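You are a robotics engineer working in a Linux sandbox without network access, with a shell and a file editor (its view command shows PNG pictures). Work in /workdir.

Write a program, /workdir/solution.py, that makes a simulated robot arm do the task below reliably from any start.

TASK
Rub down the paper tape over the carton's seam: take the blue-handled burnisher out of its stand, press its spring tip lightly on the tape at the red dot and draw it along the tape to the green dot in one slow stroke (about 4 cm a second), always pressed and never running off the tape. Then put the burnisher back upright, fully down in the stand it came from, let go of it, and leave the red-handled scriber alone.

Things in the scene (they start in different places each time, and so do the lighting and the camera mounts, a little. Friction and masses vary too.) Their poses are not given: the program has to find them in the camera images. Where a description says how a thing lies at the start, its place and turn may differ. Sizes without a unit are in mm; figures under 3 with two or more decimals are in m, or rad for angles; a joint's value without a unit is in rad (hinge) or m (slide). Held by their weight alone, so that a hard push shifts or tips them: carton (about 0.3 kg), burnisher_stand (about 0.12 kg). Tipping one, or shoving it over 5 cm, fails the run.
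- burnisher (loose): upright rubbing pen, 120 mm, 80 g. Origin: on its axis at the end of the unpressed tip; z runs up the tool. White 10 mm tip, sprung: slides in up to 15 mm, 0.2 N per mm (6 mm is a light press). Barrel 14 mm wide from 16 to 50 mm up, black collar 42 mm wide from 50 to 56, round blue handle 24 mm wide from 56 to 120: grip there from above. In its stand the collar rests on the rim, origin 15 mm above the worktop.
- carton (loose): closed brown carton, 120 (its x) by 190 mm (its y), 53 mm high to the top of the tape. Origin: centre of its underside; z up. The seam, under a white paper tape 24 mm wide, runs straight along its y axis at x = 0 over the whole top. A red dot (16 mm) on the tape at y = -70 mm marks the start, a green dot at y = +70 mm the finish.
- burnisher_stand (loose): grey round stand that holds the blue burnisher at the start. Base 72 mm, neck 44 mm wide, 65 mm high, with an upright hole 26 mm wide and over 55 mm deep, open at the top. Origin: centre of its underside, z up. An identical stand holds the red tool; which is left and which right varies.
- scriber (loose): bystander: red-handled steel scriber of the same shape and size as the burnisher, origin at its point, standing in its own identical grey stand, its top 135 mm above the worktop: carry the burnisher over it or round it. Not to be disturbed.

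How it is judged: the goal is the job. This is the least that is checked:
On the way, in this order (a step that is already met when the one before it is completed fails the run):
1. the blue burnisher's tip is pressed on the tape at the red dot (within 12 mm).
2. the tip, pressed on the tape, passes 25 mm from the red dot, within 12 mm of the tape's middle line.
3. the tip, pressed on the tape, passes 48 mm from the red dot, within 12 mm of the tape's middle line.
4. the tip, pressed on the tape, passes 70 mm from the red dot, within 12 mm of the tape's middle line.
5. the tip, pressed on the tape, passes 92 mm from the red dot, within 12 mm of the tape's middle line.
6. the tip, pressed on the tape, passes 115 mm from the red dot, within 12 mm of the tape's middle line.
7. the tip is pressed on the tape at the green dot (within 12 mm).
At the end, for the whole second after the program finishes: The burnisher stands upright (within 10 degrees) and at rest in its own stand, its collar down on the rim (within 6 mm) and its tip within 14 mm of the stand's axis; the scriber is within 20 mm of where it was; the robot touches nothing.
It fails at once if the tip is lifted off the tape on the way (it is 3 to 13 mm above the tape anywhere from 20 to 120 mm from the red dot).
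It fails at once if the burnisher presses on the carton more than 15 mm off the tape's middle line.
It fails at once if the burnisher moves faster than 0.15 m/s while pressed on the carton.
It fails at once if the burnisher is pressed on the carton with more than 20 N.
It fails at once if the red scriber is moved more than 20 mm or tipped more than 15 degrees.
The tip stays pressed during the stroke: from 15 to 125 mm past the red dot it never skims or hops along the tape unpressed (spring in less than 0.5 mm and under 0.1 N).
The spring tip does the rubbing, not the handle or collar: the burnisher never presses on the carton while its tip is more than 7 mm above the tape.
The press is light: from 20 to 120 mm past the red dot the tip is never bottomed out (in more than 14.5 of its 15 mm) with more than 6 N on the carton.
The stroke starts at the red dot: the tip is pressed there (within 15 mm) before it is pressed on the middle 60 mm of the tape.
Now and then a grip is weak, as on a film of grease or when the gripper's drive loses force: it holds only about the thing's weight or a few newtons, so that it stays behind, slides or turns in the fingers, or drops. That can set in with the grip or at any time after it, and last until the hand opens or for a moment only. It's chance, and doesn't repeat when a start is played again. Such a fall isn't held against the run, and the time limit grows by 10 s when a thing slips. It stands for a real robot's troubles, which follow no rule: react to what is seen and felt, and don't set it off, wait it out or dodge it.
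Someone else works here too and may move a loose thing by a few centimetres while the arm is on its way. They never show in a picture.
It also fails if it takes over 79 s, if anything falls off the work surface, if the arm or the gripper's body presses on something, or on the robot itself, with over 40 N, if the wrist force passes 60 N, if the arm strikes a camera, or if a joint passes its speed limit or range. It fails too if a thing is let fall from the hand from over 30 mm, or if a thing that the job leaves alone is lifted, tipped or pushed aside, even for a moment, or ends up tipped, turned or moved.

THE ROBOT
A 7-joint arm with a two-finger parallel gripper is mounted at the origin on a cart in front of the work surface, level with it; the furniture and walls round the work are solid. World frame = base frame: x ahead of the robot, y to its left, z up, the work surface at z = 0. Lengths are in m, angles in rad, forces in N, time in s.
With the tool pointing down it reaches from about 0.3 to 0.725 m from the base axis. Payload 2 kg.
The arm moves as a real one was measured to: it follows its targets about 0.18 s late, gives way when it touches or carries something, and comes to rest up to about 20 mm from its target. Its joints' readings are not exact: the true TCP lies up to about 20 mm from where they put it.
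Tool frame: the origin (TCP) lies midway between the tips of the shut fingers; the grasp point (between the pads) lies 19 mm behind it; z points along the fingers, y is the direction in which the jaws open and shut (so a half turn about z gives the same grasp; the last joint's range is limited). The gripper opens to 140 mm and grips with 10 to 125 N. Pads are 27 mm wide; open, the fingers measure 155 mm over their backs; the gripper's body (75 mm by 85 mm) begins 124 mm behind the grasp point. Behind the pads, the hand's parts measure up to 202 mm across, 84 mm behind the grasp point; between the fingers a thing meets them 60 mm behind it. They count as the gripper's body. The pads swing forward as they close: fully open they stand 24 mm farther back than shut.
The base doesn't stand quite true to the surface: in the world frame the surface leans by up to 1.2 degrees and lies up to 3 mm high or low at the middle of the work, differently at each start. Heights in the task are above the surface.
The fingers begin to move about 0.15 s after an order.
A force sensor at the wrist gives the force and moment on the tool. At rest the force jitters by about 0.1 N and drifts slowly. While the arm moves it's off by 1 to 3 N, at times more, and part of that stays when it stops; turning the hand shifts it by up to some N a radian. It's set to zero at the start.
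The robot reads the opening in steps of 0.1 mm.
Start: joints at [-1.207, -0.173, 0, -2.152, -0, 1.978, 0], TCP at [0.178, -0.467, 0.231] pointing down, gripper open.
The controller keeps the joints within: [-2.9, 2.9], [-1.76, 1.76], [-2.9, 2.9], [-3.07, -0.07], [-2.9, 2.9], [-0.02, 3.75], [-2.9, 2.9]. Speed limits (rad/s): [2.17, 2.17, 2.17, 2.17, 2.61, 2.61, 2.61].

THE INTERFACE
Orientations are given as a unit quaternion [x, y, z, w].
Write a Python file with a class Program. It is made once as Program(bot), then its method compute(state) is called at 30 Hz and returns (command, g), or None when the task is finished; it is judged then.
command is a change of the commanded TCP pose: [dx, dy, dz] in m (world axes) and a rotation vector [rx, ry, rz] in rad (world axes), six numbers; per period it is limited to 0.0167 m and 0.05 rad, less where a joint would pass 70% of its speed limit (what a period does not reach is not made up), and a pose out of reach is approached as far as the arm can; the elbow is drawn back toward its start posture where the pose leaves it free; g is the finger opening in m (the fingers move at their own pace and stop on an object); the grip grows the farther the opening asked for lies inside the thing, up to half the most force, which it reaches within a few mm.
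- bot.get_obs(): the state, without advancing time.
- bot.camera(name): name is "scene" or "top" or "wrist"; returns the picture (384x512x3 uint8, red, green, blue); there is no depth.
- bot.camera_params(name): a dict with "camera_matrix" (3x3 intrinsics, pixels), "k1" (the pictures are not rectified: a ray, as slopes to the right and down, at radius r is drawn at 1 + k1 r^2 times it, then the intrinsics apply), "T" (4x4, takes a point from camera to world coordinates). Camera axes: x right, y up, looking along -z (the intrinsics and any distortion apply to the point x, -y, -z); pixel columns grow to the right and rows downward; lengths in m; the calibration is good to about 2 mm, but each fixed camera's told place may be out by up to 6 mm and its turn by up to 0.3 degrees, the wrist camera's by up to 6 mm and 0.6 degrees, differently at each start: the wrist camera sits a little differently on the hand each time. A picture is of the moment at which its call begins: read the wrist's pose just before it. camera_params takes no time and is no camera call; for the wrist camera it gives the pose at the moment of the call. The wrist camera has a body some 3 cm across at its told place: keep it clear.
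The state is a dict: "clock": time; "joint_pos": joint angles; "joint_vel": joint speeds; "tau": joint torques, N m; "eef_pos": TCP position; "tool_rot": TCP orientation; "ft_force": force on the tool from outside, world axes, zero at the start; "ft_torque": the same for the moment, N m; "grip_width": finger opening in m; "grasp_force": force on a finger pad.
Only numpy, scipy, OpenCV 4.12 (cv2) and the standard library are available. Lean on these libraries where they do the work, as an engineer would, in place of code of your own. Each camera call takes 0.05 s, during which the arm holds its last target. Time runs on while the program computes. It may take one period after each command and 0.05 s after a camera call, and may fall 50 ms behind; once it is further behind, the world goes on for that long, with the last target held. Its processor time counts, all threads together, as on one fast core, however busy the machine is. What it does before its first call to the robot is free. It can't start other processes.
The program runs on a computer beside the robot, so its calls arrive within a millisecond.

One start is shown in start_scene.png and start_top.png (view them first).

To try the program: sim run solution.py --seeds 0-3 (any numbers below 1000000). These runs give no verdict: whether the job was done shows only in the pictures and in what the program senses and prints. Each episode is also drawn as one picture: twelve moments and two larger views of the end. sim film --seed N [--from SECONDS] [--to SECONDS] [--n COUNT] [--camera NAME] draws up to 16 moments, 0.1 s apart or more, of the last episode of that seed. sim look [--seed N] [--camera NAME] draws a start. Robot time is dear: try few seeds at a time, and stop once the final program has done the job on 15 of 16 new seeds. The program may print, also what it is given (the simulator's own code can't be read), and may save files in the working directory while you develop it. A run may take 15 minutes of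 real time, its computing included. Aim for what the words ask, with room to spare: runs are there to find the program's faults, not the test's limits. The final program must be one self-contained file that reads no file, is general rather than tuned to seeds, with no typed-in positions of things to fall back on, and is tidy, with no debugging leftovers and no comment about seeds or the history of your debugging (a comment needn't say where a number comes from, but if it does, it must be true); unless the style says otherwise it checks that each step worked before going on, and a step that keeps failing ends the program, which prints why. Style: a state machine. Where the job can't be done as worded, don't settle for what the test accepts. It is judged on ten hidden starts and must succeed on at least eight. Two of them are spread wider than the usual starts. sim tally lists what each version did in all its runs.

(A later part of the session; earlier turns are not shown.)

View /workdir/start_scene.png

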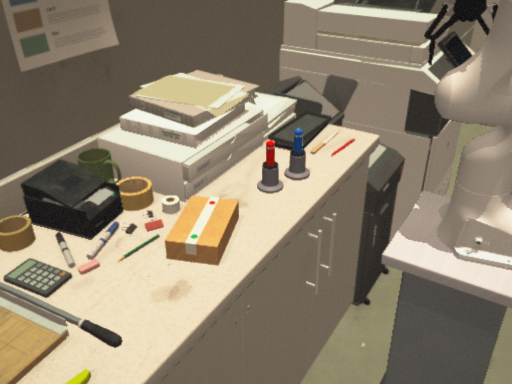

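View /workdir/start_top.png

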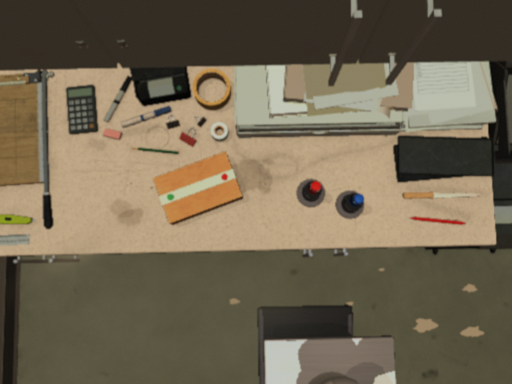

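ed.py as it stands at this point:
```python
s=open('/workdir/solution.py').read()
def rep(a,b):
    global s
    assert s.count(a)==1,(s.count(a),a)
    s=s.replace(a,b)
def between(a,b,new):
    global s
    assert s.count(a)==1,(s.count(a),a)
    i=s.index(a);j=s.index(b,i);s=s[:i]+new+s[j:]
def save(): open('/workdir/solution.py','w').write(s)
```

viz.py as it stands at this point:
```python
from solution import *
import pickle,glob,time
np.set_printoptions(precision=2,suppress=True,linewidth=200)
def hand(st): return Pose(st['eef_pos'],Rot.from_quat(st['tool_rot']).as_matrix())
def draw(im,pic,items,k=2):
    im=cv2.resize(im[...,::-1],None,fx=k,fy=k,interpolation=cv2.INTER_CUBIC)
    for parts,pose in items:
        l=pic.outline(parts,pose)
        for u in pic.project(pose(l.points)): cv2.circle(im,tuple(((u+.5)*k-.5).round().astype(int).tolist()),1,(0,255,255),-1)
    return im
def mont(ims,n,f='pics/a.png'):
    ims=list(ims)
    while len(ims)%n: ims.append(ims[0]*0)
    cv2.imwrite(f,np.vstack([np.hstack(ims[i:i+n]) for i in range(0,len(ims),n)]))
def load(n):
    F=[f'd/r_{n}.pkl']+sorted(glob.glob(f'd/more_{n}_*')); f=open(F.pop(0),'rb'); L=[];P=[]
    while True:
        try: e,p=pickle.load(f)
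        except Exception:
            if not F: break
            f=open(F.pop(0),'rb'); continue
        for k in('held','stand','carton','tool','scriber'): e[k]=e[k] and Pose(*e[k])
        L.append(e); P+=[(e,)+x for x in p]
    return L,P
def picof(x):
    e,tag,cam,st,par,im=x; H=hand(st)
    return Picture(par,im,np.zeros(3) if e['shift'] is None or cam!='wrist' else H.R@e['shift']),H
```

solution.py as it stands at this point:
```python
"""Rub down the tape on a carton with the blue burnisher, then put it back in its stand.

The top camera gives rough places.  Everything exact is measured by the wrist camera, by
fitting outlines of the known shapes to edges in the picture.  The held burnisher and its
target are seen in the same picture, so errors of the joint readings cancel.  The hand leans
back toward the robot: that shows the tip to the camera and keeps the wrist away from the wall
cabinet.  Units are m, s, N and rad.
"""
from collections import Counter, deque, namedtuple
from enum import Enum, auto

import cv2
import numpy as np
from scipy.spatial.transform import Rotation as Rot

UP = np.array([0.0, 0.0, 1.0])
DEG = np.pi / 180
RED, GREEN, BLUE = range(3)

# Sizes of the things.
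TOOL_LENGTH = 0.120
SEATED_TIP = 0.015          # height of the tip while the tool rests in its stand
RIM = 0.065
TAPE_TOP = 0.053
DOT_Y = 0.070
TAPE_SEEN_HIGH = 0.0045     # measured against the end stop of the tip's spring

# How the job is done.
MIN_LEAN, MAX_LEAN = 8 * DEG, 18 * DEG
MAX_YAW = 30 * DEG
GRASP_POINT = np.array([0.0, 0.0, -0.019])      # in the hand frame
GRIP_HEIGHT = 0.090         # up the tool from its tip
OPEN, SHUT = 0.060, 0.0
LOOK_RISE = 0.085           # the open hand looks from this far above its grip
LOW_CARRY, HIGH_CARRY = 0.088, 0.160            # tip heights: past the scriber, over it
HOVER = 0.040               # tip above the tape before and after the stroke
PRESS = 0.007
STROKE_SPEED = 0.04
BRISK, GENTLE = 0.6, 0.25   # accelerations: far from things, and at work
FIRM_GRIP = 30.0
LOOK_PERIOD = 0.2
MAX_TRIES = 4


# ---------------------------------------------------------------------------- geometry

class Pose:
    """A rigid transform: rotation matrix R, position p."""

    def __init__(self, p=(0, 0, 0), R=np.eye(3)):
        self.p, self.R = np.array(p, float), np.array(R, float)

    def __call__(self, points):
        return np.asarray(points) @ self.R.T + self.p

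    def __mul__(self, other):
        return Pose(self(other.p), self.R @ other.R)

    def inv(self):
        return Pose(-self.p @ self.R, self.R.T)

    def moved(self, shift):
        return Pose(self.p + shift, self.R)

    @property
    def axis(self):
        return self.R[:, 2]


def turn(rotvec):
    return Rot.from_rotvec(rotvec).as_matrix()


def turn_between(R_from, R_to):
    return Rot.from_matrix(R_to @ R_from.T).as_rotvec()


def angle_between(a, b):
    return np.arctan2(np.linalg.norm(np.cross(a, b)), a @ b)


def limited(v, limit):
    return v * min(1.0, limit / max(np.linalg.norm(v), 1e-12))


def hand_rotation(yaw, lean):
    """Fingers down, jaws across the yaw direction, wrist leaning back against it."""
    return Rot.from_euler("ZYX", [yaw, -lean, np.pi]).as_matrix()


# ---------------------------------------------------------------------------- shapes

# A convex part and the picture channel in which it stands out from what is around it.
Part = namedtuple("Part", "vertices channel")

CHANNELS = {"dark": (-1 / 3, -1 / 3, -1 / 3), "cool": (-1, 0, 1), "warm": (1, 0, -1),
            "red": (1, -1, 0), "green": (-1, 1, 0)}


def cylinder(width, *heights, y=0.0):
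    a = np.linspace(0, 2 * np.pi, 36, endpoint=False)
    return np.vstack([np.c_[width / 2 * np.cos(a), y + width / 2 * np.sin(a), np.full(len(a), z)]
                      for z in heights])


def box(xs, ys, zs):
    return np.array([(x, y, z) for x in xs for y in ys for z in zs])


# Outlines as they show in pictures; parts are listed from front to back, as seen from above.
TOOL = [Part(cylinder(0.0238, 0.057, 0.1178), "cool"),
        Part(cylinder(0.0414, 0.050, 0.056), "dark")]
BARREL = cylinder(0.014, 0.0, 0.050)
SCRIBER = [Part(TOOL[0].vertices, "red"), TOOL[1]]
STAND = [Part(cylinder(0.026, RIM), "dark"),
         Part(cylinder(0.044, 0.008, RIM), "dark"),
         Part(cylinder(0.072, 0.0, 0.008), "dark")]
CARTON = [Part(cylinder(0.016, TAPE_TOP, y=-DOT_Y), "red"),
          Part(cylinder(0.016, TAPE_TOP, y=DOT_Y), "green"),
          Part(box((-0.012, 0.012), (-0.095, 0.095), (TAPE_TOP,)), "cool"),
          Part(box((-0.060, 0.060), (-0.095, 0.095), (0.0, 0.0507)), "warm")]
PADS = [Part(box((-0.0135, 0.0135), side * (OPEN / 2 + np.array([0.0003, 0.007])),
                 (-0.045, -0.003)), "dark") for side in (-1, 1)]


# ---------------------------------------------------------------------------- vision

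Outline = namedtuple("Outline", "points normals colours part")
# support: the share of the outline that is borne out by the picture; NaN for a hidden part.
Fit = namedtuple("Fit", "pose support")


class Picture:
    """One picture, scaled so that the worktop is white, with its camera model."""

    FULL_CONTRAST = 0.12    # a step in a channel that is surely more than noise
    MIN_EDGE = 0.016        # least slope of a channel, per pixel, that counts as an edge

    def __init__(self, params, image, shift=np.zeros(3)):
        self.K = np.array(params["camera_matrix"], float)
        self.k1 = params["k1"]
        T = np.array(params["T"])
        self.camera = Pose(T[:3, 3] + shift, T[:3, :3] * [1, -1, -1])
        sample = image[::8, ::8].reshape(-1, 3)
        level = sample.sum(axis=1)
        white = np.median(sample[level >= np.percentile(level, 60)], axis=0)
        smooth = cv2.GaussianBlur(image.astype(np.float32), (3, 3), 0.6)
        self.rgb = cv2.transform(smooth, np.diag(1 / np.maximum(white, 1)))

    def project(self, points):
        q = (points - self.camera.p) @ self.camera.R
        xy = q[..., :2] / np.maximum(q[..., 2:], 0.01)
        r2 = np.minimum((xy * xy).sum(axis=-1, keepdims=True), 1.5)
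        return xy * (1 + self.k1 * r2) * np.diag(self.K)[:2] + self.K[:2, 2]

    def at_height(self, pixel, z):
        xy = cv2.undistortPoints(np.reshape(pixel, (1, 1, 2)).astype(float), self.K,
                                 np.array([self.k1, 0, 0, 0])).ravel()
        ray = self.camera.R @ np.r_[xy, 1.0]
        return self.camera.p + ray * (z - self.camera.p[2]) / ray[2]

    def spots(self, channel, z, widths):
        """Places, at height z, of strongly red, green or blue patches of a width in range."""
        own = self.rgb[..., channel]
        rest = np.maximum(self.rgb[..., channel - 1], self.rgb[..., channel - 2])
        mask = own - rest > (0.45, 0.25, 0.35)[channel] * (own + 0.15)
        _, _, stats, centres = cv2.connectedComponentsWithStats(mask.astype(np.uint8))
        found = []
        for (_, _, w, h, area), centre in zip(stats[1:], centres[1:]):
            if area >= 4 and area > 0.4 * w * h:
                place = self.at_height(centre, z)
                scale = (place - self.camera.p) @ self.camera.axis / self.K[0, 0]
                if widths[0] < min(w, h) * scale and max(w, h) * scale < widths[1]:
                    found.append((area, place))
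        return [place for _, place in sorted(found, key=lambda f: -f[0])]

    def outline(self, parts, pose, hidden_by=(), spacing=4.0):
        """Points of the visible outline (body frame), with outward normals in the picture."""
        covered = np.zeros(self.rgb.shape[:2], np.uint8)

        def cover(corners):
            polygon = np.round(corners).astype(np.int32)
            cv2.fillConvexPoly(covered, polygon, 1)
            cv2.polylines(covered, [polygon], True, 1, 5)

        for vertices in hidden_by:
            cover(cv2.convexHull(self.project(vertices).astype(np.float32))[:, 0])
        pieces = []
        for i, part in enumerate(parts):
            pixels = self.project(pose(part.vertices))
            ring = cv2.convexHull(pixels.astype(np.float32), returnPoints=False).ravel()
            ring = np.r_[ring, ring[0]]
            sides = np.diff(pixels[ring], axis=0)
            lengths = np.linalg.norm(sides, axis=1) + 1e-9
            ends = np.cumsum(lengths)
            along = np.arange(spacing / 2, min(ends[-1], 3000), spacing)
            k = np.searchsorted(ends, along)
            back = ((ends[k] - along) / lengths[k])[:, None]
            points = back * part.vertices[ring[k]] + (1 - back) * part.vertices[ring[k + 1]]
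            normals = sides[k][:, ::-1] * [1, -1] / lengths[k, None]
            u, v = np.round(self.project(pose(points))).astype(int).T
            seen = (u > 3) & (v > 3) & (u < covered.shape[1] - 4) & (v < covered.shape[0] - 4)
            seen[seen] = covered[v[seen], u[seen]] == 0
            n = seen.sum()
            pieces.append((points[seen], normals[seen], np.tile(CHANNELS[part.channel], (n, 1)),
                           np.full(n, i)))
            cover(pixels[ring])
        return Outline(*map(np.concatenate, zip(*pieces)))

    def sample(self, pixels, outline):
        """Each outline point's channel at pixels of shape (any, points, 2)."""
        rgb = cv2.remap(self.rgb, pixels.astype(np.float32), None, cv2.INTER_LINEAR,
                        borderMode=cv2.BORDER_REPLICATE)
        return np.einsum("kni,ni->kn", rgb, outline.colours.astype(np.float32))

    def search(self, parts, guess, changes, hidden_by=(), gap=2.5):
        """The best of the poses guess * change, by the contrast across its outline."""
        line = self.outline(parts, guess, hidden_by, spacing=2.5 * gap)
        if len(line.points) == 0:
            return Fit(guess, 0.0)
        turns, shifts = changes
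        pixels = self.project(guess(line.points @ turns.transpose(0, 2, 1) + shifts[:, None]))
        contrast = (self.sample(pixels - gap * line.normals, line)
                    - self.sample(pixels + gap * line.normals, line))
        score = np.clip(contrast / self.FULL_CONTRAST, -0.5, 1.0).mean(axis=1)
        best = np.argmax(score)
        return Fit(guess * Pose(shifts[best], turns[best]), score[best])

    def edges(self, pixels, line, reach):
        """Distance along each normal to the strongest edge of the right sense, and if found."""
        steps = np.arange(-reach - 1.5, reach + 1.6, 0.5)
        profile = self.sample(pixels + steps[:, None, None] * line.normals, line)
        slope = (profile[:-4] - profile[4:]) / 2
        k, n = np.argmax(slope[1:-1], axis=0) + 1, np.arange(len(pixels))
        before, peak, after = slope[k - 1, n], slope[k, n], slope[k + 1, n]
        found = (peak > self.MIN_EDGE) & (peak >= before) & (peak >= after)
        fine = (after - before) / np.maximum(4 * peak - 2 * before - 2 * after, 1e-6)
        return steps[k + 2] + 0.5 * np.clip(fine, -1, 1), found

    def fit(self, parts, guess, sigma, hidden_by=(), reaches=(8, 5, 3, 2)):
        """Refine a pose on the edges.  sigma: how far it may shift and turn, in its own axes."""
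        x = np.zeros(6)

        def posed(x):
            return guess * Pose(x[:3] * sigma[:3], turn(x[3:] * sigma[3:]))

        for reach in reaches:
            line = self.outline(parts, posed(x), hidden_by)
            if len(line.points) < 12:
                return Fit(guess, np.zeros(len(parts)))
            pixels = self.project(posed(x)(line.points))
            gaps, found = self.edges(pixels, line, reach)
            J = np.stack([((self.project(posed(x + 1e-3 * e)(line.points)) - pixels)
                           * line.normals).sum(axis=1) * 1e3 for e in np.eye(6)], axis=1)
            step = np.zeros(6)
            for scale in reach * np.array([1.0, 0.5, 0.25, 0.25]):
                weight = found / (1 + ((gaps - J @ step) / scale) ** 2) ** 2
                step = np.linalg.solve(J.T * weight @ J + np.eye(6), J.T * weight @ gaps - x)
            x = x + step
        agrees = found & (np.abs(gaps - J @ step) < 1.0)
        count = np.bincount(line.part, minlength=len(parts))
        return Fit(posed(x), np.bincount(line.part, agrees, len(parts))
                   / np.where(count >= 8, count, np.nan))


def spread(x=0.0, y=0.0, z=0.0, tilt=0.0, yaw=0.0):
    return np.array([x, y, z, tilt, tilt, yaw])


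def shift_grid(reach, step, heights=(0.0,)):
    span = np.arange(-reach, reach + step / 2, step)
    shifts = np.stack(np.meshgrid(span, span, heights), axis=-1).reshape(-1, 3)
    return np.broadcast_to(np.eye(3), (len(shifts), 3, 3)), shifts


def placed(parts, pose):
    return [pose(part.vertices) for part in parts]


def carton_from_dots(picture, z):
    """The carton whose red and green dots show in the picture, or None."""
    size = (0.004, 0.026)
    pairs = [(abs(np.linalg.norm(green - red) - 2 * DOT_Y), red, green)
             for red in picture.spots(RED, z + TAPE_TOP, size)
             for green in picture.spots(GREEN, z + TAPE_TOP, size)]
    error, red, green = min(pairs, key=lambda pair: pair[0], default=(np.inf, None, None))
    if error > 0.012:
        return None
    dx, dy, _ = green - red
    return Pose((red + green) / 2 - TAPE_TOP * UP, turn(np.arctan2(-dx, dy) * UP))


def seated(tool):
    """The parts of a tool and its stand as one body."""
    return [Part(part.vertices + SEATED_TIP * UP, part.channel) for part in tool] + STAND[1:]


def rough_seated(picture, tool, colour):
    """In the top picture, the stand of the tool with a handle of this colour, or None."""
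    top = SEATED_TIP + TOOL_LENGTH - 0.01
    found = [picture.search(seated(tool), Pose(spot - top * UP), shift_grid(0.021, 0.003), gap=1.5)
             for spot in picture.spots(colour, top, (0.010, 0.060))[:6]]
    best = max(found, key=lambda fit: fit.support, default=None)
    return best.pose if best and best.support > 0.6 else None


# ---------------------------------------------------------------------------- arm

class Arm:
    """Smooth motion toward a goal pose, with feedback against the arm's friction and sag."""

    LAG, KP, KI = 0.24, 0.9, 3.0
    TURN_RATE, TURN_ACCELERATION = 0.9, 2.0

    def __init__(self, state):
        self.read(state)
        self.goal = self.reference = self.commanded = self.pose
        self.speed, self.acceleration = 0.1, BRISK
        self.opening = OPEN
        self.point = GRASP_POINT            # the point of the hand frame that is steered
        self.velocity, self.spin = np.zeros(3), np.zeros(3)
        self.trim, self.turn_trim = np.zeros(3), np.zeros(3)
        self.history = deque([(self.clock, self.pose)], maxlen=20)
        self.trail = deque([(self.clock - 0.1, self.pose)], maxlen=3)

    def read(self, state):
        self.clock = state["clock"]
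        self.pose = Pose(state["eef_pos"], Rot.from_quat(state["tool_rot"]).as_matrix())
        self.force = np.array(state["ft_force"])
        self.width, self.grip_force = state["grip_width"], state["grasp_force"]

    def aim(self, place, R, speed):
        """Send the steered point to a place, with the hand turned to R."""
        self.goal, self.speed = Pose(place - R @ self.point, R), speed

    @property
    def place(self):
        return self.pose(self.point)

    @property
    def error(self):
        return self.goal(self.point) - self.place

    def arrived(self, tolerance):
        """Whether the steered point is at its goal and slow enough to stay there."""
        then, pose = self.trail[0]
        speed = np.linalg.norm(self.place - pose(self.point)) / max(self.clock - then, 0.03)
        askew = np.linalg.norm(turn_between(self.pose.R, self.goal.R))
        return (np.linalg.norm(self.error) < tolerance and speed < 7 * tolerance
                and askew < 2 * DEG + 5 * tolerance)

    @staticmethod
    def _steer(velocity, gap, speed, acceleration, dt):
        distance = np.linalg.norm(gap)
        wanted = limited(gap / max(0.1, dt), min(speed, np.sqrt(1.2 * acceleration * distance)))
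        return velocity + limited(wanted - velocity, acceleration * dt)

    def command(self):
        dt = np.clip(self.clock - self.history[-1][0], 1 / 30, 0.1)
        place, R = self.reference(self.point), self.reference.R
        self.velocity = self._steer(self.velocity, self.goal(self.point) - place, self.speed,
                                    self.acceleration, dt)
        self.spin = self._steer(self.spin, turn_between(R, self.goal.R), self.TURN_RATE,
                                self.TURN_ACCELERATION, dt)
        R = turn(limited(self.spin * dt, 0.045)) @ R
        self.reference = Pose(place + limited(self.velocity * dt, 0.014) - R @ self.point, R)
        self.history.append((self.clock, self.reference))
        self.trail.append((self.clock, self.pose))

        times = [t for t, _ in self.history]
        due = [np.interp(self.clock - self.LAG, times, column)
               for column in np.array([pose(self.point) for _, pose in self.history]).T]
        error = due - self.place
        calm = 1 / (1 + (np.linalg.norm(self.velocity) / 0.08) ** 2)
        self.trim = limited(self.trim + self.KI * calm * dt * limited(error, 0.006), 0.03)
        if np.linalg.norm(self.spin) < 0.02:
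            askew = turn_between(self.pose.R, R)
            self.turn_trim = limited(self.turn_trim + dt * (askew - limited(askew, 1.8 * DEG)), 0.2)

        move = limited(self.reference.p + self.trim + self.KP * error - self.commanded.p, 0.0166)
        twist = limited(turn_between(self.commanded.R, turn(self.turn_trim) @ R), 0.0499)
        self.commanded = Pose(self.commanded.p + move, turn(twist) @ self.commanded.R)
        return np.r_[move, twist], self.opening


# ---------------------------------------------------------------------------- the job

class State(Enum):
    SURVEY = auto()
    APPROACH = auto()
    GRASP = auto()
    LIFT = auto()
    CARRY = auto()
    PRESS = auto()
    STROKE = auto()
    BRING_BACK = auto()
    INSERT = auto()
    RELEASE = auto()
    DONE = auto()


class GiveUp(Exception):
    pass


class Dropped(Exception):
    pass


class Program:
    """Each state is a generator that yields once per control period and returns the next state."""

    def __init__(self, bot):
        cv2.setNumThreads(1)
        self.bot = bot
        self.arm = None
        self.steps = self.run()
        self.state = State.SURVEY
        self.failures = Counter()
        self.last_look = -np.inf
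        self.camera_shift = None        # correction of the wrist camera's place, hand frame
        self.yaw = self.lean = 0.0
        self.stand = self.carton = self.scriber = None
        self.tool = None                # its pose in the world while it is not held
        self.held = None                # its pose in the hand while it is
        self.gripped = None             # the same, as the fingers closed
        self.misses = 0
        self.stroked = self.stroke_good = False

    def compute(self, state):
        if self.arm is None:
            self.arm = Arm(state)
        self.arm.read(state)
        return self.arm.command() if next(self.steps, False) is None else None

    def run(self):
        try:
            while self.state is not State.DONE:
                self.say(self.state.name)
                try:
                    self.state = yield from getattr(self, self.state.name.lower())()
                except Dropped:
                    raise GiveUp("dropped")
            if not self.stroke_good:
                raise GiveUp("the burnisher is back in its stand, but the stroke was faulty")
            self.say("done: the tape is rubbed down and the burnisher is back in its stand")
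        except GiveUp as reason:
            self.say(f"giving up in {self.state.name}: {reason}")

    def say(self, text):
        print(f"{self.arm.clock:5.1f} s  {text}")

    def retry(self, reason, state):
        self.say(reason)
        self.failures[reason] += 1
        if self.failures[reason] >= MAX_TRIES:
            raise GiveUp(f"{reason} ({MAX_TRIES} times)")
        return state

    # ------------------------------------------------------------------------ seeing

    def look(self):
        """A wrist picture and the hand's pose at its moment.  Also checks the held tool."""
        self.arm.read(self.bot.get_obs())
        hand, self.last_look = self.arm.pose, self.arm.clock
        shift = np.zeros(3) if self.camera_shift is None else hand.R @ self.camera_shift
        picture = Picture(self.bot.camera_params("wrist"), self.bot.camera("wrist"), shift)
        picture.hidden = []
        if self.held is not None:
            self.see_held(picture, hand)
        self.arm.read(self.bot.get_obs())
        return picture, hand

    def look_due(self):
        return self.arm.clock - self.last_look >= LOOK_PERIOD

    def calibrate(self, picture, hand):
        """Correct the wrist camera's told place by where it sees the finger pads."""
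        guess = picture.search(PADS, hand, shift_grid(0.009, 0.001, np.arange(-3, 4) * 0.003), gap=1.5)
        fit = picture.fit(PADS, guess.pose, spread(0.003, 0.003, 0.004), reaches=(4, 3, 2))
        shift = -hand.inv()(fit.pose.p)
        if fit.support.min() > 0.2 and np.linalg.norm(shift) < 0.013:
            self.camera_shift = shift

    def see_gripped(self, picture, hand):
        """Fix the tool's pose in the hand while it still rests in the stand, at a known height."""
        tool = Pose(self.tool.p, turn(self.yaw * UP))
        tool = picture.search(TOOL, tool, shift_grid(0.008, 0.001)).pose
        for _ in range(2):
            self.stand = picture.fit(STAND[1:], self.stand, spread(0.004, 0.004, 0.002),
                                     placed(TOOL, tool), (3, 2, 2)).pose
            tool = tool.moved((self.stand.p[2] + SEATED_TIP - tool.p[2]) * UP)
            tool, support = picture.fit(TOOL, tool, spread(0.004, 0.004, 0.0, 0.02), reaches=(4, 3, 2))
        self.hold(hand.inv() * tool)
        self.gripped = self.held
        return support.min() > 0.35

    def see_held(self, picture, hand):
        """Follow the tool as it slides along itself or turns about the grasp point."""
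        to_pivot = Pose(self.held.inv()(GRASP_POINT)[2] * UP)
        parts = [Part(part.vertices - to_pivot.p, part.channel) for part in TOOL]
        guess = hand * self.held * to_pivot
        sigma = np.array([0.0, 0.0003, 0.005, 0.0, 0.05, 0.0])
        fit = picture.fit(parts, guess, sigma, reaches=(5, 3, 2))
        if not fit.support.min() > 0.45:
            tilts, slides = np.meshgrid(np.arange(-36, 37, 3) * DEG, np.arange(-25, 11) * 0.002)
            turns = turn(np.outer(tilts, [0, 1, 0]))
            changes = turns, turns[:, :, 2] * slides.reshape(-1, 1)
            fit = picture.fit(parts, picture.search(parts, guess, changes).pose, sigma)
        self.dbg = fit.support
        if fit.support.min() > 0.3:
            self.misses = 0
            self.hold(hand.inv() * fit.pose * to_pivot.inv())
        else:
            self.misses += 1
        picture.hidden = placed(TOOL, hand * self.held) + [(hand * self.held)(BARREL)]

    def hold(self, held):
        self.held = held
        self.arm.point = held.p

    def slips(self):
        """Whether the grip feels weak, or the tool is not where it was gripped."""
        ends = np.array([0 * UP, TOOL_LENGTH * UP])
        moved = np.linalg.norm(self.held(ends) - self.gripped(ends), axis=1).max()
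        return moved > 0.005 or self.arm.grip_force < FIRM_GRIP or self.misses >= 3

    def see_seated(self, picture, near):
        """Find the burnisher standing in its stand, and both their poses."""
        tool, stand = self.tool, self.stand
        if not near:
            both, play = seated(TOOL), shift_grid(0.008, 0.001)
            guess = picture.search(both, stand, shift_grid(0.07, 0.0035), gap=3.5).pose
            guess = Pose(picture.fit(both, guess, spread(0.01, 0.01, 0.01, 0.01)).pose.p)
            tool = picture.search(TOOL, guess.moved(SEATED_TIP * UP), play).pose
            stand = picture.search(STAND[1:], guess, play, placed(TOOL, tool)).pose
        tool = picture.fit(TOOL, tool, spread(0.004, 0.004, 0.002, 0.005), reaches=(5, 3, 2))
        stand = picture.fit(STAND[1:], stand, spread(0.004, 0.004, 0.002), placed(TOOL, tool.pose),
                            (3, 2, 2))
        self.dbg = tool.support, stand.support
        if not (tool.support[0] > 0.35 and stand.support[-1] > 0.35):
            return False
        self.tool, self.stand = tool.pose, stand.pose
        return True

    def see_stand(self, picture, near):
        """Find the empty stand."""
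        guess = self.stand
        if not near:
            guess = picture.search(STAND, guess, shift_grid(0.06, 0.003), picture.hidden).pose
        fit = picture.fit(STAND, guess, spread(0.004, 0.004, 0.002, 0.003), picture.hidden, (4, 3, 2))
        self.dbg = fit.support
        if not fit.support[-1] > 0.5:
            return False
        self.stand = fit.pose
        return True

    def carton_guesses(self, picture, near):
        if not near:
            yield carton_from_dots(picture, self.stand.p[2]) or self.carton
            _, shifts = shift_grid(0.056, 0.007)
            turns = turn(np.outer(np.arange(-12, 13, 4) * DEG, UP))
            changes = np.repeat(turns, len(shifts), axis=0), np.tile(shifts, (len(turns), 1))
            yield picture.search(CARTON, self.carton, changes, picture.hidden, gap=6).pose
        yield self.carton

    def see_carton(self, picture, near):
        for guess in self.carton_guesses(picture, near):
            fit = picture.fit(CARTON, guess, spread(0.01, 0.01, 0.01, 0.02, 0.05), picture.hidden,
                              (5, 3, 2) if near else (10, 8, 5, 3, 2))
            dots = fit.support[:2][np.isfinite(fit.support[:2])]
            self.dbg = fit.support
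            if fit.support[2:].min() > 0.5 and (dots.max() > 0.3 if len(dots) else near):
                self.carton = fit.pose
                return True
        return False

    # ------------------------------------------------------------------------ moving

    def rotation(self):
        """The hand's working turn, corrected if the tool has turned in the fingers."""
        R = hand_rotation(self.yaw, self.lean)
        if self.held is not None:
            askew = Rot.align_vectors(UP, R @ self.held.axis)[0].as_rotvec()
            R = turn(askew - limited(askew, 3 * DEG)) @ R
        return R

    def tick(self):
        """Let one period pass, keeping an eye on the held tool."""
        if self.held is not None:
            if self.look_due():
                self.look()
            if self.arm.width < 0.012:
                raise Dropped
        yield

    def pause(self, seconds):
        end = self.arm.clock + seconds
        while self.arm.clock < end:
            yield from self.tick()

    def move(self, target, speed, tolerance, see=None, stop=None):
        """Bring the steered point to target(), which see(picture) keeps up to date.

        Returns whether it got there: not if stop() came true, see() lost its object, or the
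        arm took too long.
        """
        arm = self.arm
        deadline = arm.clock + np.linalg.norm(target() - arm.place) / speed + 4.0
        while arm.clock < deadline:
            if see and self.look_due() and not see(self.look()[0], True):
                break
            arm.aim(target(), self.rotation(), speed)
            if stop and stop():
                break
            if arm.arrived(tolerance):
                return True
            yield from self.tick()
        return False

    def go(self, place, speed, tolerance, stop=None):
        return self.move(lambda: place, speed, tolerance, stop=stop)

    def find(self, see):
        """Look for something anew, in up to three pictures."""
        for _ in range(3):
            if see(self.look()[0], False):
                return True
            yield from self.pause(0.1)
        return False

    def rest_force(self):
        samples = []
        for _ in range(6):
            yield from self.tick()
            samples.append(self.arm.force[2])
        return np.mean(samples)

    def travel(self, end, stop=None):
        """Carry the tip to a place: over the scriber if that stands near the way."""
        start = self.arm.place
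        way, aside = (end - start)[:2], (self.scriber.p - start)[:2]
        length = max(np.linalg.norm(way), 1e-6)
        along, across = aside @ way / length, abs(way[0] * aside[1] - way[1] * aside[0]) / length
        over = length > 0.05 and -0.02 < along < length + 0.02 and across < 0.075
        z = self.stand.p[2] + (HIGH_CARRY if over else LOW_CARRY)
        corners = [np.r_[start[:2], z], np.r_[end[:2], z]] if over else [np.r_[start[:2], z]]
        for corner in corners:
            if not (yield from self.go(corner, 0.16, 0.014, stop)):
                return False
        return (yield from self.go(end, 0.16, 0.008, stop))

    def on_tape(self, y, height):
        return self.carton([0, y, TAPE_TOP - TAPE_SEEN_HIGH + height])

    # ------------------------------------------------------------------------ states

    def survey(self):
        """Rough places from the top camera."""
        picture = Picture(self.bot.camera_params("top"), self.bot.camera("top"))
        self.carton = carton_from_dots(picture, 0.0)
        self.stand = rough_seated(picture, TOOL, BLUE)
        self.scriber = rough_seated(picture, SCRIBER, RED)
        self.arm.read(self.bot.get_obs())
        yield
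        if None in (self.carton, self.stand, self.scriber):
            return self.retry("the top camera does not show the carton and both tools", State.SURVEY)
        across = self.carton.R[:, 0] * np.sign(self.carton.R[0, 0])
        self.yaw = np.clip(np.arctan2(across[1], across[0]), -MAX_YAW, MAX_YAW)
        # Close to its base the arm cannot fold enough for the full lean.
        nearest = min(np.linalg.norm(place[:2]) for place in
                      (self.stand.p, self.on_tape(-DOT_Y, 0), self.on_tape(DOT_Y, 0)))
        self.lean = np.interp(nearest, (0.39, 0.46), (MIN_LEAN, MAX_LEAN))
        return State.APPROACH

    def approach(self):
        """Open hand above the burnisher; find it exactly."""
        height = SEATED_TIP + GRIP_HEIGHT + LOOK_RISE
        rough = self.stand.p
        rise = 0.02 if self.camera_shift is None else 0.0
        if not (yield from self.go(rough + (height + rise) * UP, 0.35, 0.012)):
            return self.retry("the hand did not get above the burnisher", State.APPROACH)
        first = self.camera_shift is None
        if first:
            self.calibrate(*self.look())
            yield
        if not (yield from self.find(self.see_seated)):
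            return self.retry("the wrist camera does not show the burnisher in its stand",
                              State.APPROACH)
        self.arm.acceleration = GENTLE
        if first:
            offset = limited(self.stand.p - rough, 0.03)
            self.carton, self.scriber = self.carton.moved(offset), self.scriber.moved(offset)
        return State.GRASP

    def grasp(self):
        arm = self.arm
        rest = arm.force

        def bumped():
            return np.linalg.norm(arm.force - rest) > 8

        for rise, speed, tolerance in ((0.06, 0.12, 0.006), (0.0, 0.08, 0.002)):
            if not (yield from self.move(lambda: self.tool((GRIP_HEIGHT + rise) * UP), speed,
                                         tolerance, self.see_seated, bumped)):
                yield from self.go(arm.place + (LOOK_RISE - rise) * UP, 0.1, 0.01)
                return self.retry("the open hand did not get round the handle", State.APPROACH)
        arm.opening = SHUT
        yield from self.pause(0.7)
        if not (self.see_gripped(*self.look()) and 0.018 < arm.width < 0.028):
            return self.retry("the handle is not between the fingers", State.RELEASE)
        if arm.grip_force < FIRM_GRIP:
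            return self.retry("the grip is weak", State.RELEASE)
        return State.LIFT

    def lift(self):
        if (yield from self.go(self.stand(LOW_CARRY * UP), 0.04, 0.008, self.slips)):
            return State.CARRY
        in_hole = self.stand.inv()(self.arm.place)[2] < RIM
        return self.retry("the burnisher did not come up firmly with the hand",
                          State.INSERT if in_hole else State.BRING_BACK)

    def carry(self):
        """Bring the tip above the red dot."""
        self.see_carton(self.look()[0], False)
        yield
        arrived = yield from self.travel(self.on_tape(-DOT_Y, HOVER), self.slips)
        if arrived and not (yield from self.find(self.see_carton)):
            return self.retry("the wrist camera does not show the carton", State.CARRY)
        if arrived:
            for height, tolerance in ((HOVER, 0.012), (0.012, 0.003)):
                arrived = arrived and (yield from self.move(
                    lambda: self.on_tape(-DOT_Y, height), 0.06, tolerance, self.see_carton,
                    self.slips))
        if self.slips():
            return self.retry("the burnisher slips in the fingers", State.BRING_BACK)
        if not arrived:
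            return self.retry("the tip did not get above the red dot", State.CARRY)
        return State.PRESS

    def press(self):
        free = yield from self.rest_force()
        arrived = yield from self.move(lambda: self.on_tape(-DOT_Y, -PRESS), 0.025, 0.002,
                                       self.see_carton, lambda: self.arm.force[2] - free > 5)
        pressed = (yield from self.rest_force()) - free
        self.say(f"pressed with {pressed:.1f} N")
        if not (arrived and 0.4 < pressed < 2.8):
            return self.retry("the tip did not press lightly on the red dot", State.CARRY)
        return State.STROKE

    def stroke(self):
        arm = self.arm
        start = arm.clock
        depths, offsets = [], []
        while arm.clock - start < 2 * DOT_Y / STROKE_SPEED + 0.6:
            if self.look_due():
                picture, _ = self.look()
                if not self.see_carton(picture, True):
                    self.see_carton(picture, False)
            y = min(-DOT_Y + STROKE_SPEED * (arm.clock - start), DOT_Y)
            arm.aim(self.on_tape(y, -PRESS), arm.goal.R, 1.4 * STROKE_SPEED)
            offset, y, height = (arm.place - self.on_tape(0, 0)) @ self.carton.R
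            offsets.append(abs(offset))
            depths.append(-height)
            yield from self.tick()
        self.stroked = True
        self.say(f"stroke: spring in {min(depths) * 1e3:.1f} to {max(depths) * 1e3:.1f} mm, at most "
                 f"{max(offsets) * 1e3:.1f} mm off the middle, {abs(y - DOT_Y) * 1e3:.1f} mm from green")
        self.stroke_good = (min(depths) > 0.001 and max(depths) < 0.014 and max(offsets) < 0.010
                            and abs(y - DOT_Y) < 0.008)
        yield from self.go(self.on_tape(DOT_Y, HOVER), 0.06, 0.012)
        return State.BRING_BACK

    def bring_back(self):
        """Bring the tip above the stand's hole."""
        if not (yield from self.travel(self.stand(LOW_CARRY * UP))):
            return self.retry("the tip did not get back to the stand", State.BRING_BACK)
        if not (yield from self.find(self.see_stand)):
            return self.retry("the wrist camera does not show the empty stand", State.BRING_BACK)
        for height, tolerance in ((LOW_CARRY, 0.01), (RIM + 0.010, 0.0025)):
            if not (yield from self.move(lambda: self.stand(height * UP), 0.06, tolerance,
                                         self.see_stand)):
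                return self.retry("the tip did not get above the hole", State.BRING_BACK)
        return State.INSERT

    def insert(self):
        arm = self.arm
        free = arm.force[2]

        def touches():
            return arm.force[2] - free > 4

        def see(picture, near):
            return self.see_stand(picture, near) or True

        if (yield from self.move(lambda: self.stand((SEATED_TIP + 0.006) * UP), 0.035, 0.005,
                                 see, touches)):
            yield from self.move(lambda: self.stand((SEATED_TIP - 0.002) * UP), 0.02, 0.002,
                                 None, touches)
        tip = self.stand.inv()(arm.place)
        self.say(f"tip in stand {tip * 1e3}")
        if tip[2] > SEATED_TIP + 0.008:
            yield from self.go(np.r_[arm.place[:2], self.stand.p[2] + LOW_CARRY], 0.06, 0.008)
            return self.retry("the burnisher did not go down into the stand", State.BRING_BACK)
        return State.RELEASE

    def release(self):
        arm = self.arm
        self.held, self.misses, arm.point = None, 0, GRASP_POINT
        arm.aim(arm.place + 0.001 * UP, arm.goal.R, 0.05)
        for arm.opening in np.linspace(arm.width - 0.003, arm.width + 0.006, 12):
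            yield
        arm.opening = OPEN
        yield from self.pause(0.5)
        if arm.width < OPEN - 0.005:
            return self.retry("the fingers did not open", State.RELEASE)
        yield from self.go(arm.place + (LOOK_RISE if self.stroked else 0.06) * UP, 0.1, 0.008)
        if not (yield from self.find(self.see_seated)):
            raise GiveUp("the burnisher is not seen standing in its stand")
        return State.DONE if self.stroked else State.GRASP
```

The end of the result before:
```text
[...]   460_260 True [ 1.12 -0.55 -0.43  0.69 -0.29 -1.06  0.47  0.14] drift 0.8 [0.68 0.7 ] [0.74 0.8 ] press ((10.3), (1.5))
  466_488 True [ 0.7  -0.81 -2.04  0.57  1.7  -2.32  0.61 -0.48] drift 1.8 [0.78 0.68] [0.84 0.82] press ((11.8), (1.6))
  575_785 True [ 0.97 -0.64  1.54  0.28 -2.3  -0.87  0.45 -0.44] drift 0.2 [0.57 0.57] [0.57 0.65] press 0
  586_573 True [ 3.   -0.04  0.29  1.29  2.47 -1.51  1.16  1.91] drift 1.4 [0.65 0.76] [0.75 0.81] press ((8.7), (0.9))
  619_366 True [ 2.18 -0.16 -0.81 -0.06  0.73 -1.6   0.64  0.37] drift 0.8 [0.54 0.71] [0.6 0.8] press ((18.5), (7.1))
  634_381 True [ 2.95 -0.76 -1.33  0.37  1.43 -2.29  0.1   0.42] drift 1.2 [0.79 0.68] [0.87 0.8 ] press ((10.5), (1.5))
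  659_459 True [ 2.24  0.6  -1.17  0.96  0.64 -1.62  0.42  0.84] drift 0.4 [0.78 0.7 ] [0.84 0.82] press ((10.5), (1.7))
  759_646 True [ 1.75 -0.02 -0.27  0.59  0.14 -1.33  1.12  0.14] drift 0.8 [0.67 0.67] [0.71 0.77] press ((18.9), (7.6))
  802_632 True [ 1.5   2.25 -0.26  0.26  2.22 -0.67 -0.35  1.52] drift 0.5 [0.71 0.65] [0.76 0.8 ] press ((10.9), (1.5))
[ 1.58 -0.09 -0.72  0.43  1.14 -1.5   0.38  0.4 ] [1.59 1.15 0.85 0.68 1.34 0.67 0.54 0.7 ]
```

```bash
cd /workdir; python3 - <<'E'
from ed import *
import ed,re
rep("TAPE_SEEN_HIGH = 0.0045     # measured against the end stop of the tip's spring","TAPE_SEEN_HIGH = 0.003      # bias of the pictures, measured against the spring's end stop")
ed.s=re.sub(r" *self\.dbg = .*\n","",ed.s)
rep("        if not fit.support.min() > 0.45:\n            tilts","        if not (fit.support > (0.4, 0.55)).all():\n            tilts")
rep("        picture.hidden = []\n","")
rep("        sample = image[::8","        self.hidden = []    # world vertices of convex things that hide what is behind them\n        sample = image[::8")
between("    def calibrate(","    def see_gripped",'''    def see_pads(self, picture, near):
        """Correct the wrist camera's told place by where it sees the finger pads."""
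        hand = picture.hand
        changes = shift_grid(0.009, 0.001, np.arange(-3, 4) * 0.003)
        guess = picture.search(PADS, hand, changes, gap=1.5).pose
        fit = picture.fit(PADS, guess, spread(0.003, 0.003, 0.004), reaches=(4, 3, 2))
        shift = -hand.inv()(fit.pose.p)
        if not (fit.support.min() > 0.2 and np.linalg.norm(shift) < 0.013):
            return False
        self.camera_shift = self.camera_shift + shift
        return True

''')
between("    def look(self)","    def look_due",'''    def look(self):
        """Take a wrist picture, and check the held tool in it."""
        self.arm.read(self.bot.get_obs())
        self.last_look = self.arm.clock
        picture = Picture(self.bot.camera_params("wrist"), self.bot.camera("wrist"), self.arm.pose,
                          self.camera_shift)
        if self.held is not None:
            self.see_held(picture)
        self.arm.read(self.bot.get_obs())
        return picture

''')
rep("def __init__(self, params, image, shift=np.zeros(3)):","def __init__(self, params, image, hand=Pose(), shift=(0, 0, 0)):")
rep("        self.camera = Pose(T[:3, 3] + shift,","        self.hand = hand\n        self.camera = Pose(T[:3, 3] + hand.R @ shift,")
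rep("def see_gripped(self, picture, hand):","def see_gripped(self, picture):")
rep("self.hold(hand.inv() * tool)","self.hold(picture.hand.inv() * tool)")
rep("def see_held(self, picture, hand):","def see_held(self, picture):")
rep("        to_pivot = Pose(","        hand = picture.hand\n        to_pivot = Pose(")
ed.s=ed.s.replace("self.look()[0]","self.look()").replace("*self.look()","self.look()").replace("picture, _ = self.look()","picture = self.look()")
rep("self.camera_shift = None        # correction of the wrist camera's place, hand frame","self.camera_shift = np.zeros(3)     # correction of the wrist camera's place, hand frame\n        self.press_depth = PRESS")
between("    def find(self","    def rest_force",'''    def find(self, see):
        """Search for something anew; if it does not show, from a little higher up."""
        for _ in range(2):
            if see(self.look(), False):
                return True
            yield from self.go(self.arm.place + 0.02 * UP, 0.1, 0.008)
        return see(self.look(), False)

''')
between("    def travel(","    def on_tape",'''    def travel(self, end, stop=None):
        """Carry the tip to a place: over the scriber if that stands near the way."""
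        yield from self.go(self.arm.stopping_place(), CARRY_SPEED, 0.014)
        start = self.arm.place
        way = np.linspace(start, end, 50)[:, :2]
        over = (np.linalg.norm(way - self.scriber.p[:2], axis=1).min() < 0.075
                and np.linalg.norm(way[-1] - way[0]) > 0.02)
        z = self.stand.p[2] + (HIGH_CARRY if over else LOW_CARRY)
        for corner in way[[0, -1]] if over else way[:1]:
            if not (yield from self.go(np.r_[corner, z], CARRY_SPEED, 0.014, stop)):
                return False
        return (yield from self.go(end, CARRY_SPEED, 0.008, stop))

''')
rep("STROKE_SPEED = 0.04","STROKE_SPEED, CARRY_SPEED = 0.04, 0.16")
rep("    def arrived(self",'''    def stopping_place(self):
        """Where the steered point comes to rest if it brakes now."""
        return (self.reference(self.point)
                + self.velocity * np.linalg.norm(self.velocity) / (1.2 * self.acceleration))

    def arrived(self''')
between("    def approach(self)","    def grasp(self)",'''    def reach(self):
        """Bring the open hand above the burnisher, and tie the rough places to the wrist camera."""
        rough = self.stand.p
        if not (yield from self.go(rough + (LOOK_HEIGHT + 0.02) * UP, 0.35, 0.012)):
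            return self.retry("the hand did not get above the burnisher", State.REACH)
        self.arm.acceleration = GENTLE
        if not (yield from self.find(self.see_pads)):
            return self.retry("the wrist camera does not show the finger pads", State.REACH)
        yield
        if not (yield from self.find(self.see_seated)):
            return self.retry("the wrist camera does not show the burnisher", State.REACH)
        offset = limited(self.stand.p - rough, 0.03)
        self.carton, self.scriber = self.carton.moved(offset), self.scriber.moved(offset)
        return State.GRASP

''')
rep("    APPROACH = auto()","    REACH = auto()");rep("    RELEASE = auto()\n","    RELEASE = auto()\n    INSPECT = auto()\n")
rep("        return State.APPROACH\n","        return State.REACH\n")
rep("LOOK_RISE = 0.085           # the open hand looks from this far above its grip","LOOK_HEIGHT = 0.190         # of the grasp point, when the open hand looks at the stand")
rep('''                yield from self.go(arm.place + (LOOK_RISE - rise) * UP, 0.1, 0.01)
                return self.retry("the open hand did not get round the handle", State.APPROACH)''','''                return self.retry("the open hand did not get round the handle", State.INSPECT)''')
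rep("    def grasp(self):\n",'    def grasp(self):\n        """Lower the open hand round the handle, watching it all the way, and close."""\n')
rep("    def lift(self):\n",'    def lift(self):\n        """Draw the burnisher slowly out of its stand."""\n')
between("    def press(self)","    def stroke(self)",'''    def press(self):
        """Press to the depth the pictures give, and check the press by its force at rest."""
        free = yield from self.rest_force()
        if not (yield from self.move(lambda: self.on_tape(-DOT_Y, -self.press_depth), 0.025, 0.002,
                                     self.see_carton,
                                     lambda: self.slips() or self.arm.force[2] - free > 5)):
            return self.retry("the tip did not get down on the red dot", State.CARRY)
        force = (yield from self.rest_force()) - free
        self.say(f"pressing with {force:.1f} N")
        if not 0.6 < force < 2.6:
            self.press_depth += 0.0015 * np.sign(SPRING * PRESS - force)
            return self.retry("the press is too faint or too hard", State.CARRY)
        return State.STROKE

''')
rep("DOT_Y = 0.070\n","DOT_Y = 0.070\nSPRING = 200.0\n")
rep("    def stroke(self):\n",'    def stroke(self):\n        """One steady stroke to the green dot.  A slip on the way is made up for, not stopped at."""\n')
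rep("self.on_tape(y, -PRESS)","self.on_tape(y, -self.press_depth)")
rep("        self.stroked = True\n","        self.stroked = True\n") 
i=ed.s.index("    def insert(self)")
ed.s=ed.s[:i]+'''    def insert(self):
        """Lower the burnisher until its collar meets the rim."""
        arm = self.arm
        free = arm.force[2]

        def gap():
            return self.stand.inv()(arm.place)[2] - SEATED_TIP

        def see(picture, near):
            self.see_stand(picture, near)
            return True     # the hole guides the barrel if the stand is hidden

        for speed, until in ((0.035, 0.014), (0.012, 0.0)):
            yield from self.move(lambda: self.stand((SEATED_TIP - 0.003) * UP), speed, 0.001, see,
                                 lambda: gap() < until or arm.force[2] - free > 4)
        if gap() > 0.005:
            yield from self.go(np.r_[arm.place[:2], self.stand.p[2] + LOW_CARRY], 0.04, 0.008)
            return self.retry("the burnisher did not go down into the stand", State.BRING_BACK)
        return State.RELEASE

    def release(self):
        """Ease the fingers off, then open them."""
        arm = self.arm
        self.held, self.misses, arm.point = None, 0, GRASP_POINT
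        arm.aim(arm.place, arm.goal.R, 0.05)
        for opening in np.linspace(max(arm.width - 0.003, 0), arm.width + 0.006, 12):
            arm.opening = min(opening, OPEN)
            yield
        arm.opening = OPEN
        yield from self.pause(0.5)
        if arm.width < OPEN - 0.005:
            return self.retry("the fingers did not open", State.RELEASE)
        return State.INSPECT

    def inspect(self):
        """Raise the empty hand and see that the burnisher stands in its stand."""
        z = self.stand.p[2] + LOOK_HEIGHT
        for place in (self.arm.place, self.stand.p):
            if not (yield from self.go(np.r_[place[:2], z], 0.1, 0.01)):
                return self.retry("the empty hand did not get clear", State.INSPECT)
        if not (yield from self.find(self.see_seated)):
            return self.retry("the burnisher is not in its stand", State.INSPECT)
        x, y, z = self.stand.inv()(self.tool.p)
        if not self.stroked:
            return State.GRASP
        if np.hypot(x, y) > 0.010 or z > SEATED_TIP + 0.005:
            return self.retry("the burnisher is not fully down in its stand", State.INSPECT)
        return State.DONE
'''
rep('''                    raise GiveUp("dropped")''','''                    self.state = self.retry("the burnisher has left the fingers", State.RELEASE)''')
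rep("class GiveUp(Exception):\n    pass",'class GiveUp(Exception):\n    """The job cannot be finished."""')
rep("class Dropped(Exception):\n    pass",'class Dropped(Exception):\n    """The fingers have shut on nothing."""')
rep("MAX_TRIES = 4","MAX_TRIES = 5")
rep("    def retry(self, reason, state):\n",'    def retry(self, reason, state):\n        """Count a failure and go on in the given state, unless it keeps happening."""\n')
rep('''        for height, tolerance in ((HOVER''' if 0 else '''        arrived = yield from self.travel(self.on_tape(-DOT_Y, HOVER), self.slips)
        if arrived and not''','''        arrived = yield from self.travel(self.on_tape(-DOT_Y, HOVER), self.slips)
        if arrived and not''')
save()
E
sed -i 's/return Picture(par,im,np.zeros(3) if e\[.shift.\] is None or cam!=.wrist. else H.R@e\[.shift.\]),H/return Picture(par,im,H,np.zeros(3) if e["shift"] is None or cam!="wrist" else e["shift"]),H/' viz.py
cat > t11.py <<'E'
from viz import *
R={f[4:-4]:load(f[4:-4]) for f in sorted(glob.glob('d/r_*'))}
rng=np.random.default_rng(1)
for n,(L,P) in R.items():
    W=[x for x in P if x[2]=='wrist'];I=[i for i in range(1,len(W)) if W[i][0]['held'] and not W[i-1][0]['held']]
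    if not I: continue
    i=I[-1];g=Program(None);g.arm=Arm(W[i][3]);e=W[i-1][0];g.stand,g.tool=e['stand'],e['tool'];p,H=picof(W[i]);g.yaw=np.arctan2(H.R[1,0],H.R[0,0])
    g.see_gripped(p);G=g.gripped;o=[];t=time.time()
    for x in [x for x in W[i+1:] if x[0]['held']][::4]:
        piv=Pose(G.inv()(GRASP_POINT)[2]*UP);k=rng.uniform(0,1)
        g.held=G*piv*Pose(R=turn([0,k*rng.uniform(-.35,.35),0]))*Pose(UP*k*rng.uniform(-.01,.035))*piv.inv()
        g.see_held(picof(x)[0]);o.append(np.linalg.norm(g.held.p-G.p)*1e3)
    print(n,np.sort(o)[::-1][:5],len(o),round((time.time()-t)/len(o),3))
E
OMP_NUM_THREADS=1 python3 t11.py
```

```text
078_207 [6.2  4.03 1.69 1.55 1.43] 20 0.021
121_819 [9.47 3.72 1.59 1.53 1.42] 20 0.017
317_447 [10.43  8.34  6.42  6.05  1.26] 29 0.016
323_459 [1.11 1.11 1.04 0.94 0.92] 18 0.012
350_365 [9.69 4.66 1.42 1.3  1.09] 22 0.014
393_351 [9.82 0.7  0.64 0.62 0.61] 19 0.014
418_655 [7.54 6.65 4.24 0.68 0.62] 21 0.009
429_688 [0.12 0.1 ] 2 0.016
433_473 [10.72  6.69  2.47  1.04  0.99] 22 0.016
460_260 [7.94 7.84 6.61 3.85 2.58] 24 0.016
466_488 [3.48 1.79 1.76 1.74 1.63] 24 0.019
575_785 [0.35] 1 0.008
586_573 [2.91 2.73 1.57 1.42 1.24] 23 0.018
619_366 [8.94 7.52 3.19 1.88 0.9 ] 17 0.017
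634_381 [14.21  2.01  1.93  1.9   1.31] 22 0.019
659_459 [13.92  4.92  3.97  2.07  1.84] 19 0.012
759_646 [11.13  6.75  6.4   6.2   2.9 ] 17 0.016
802_632 [5.72 3.14 0.99 0.98 0.83] 17 0.015
```

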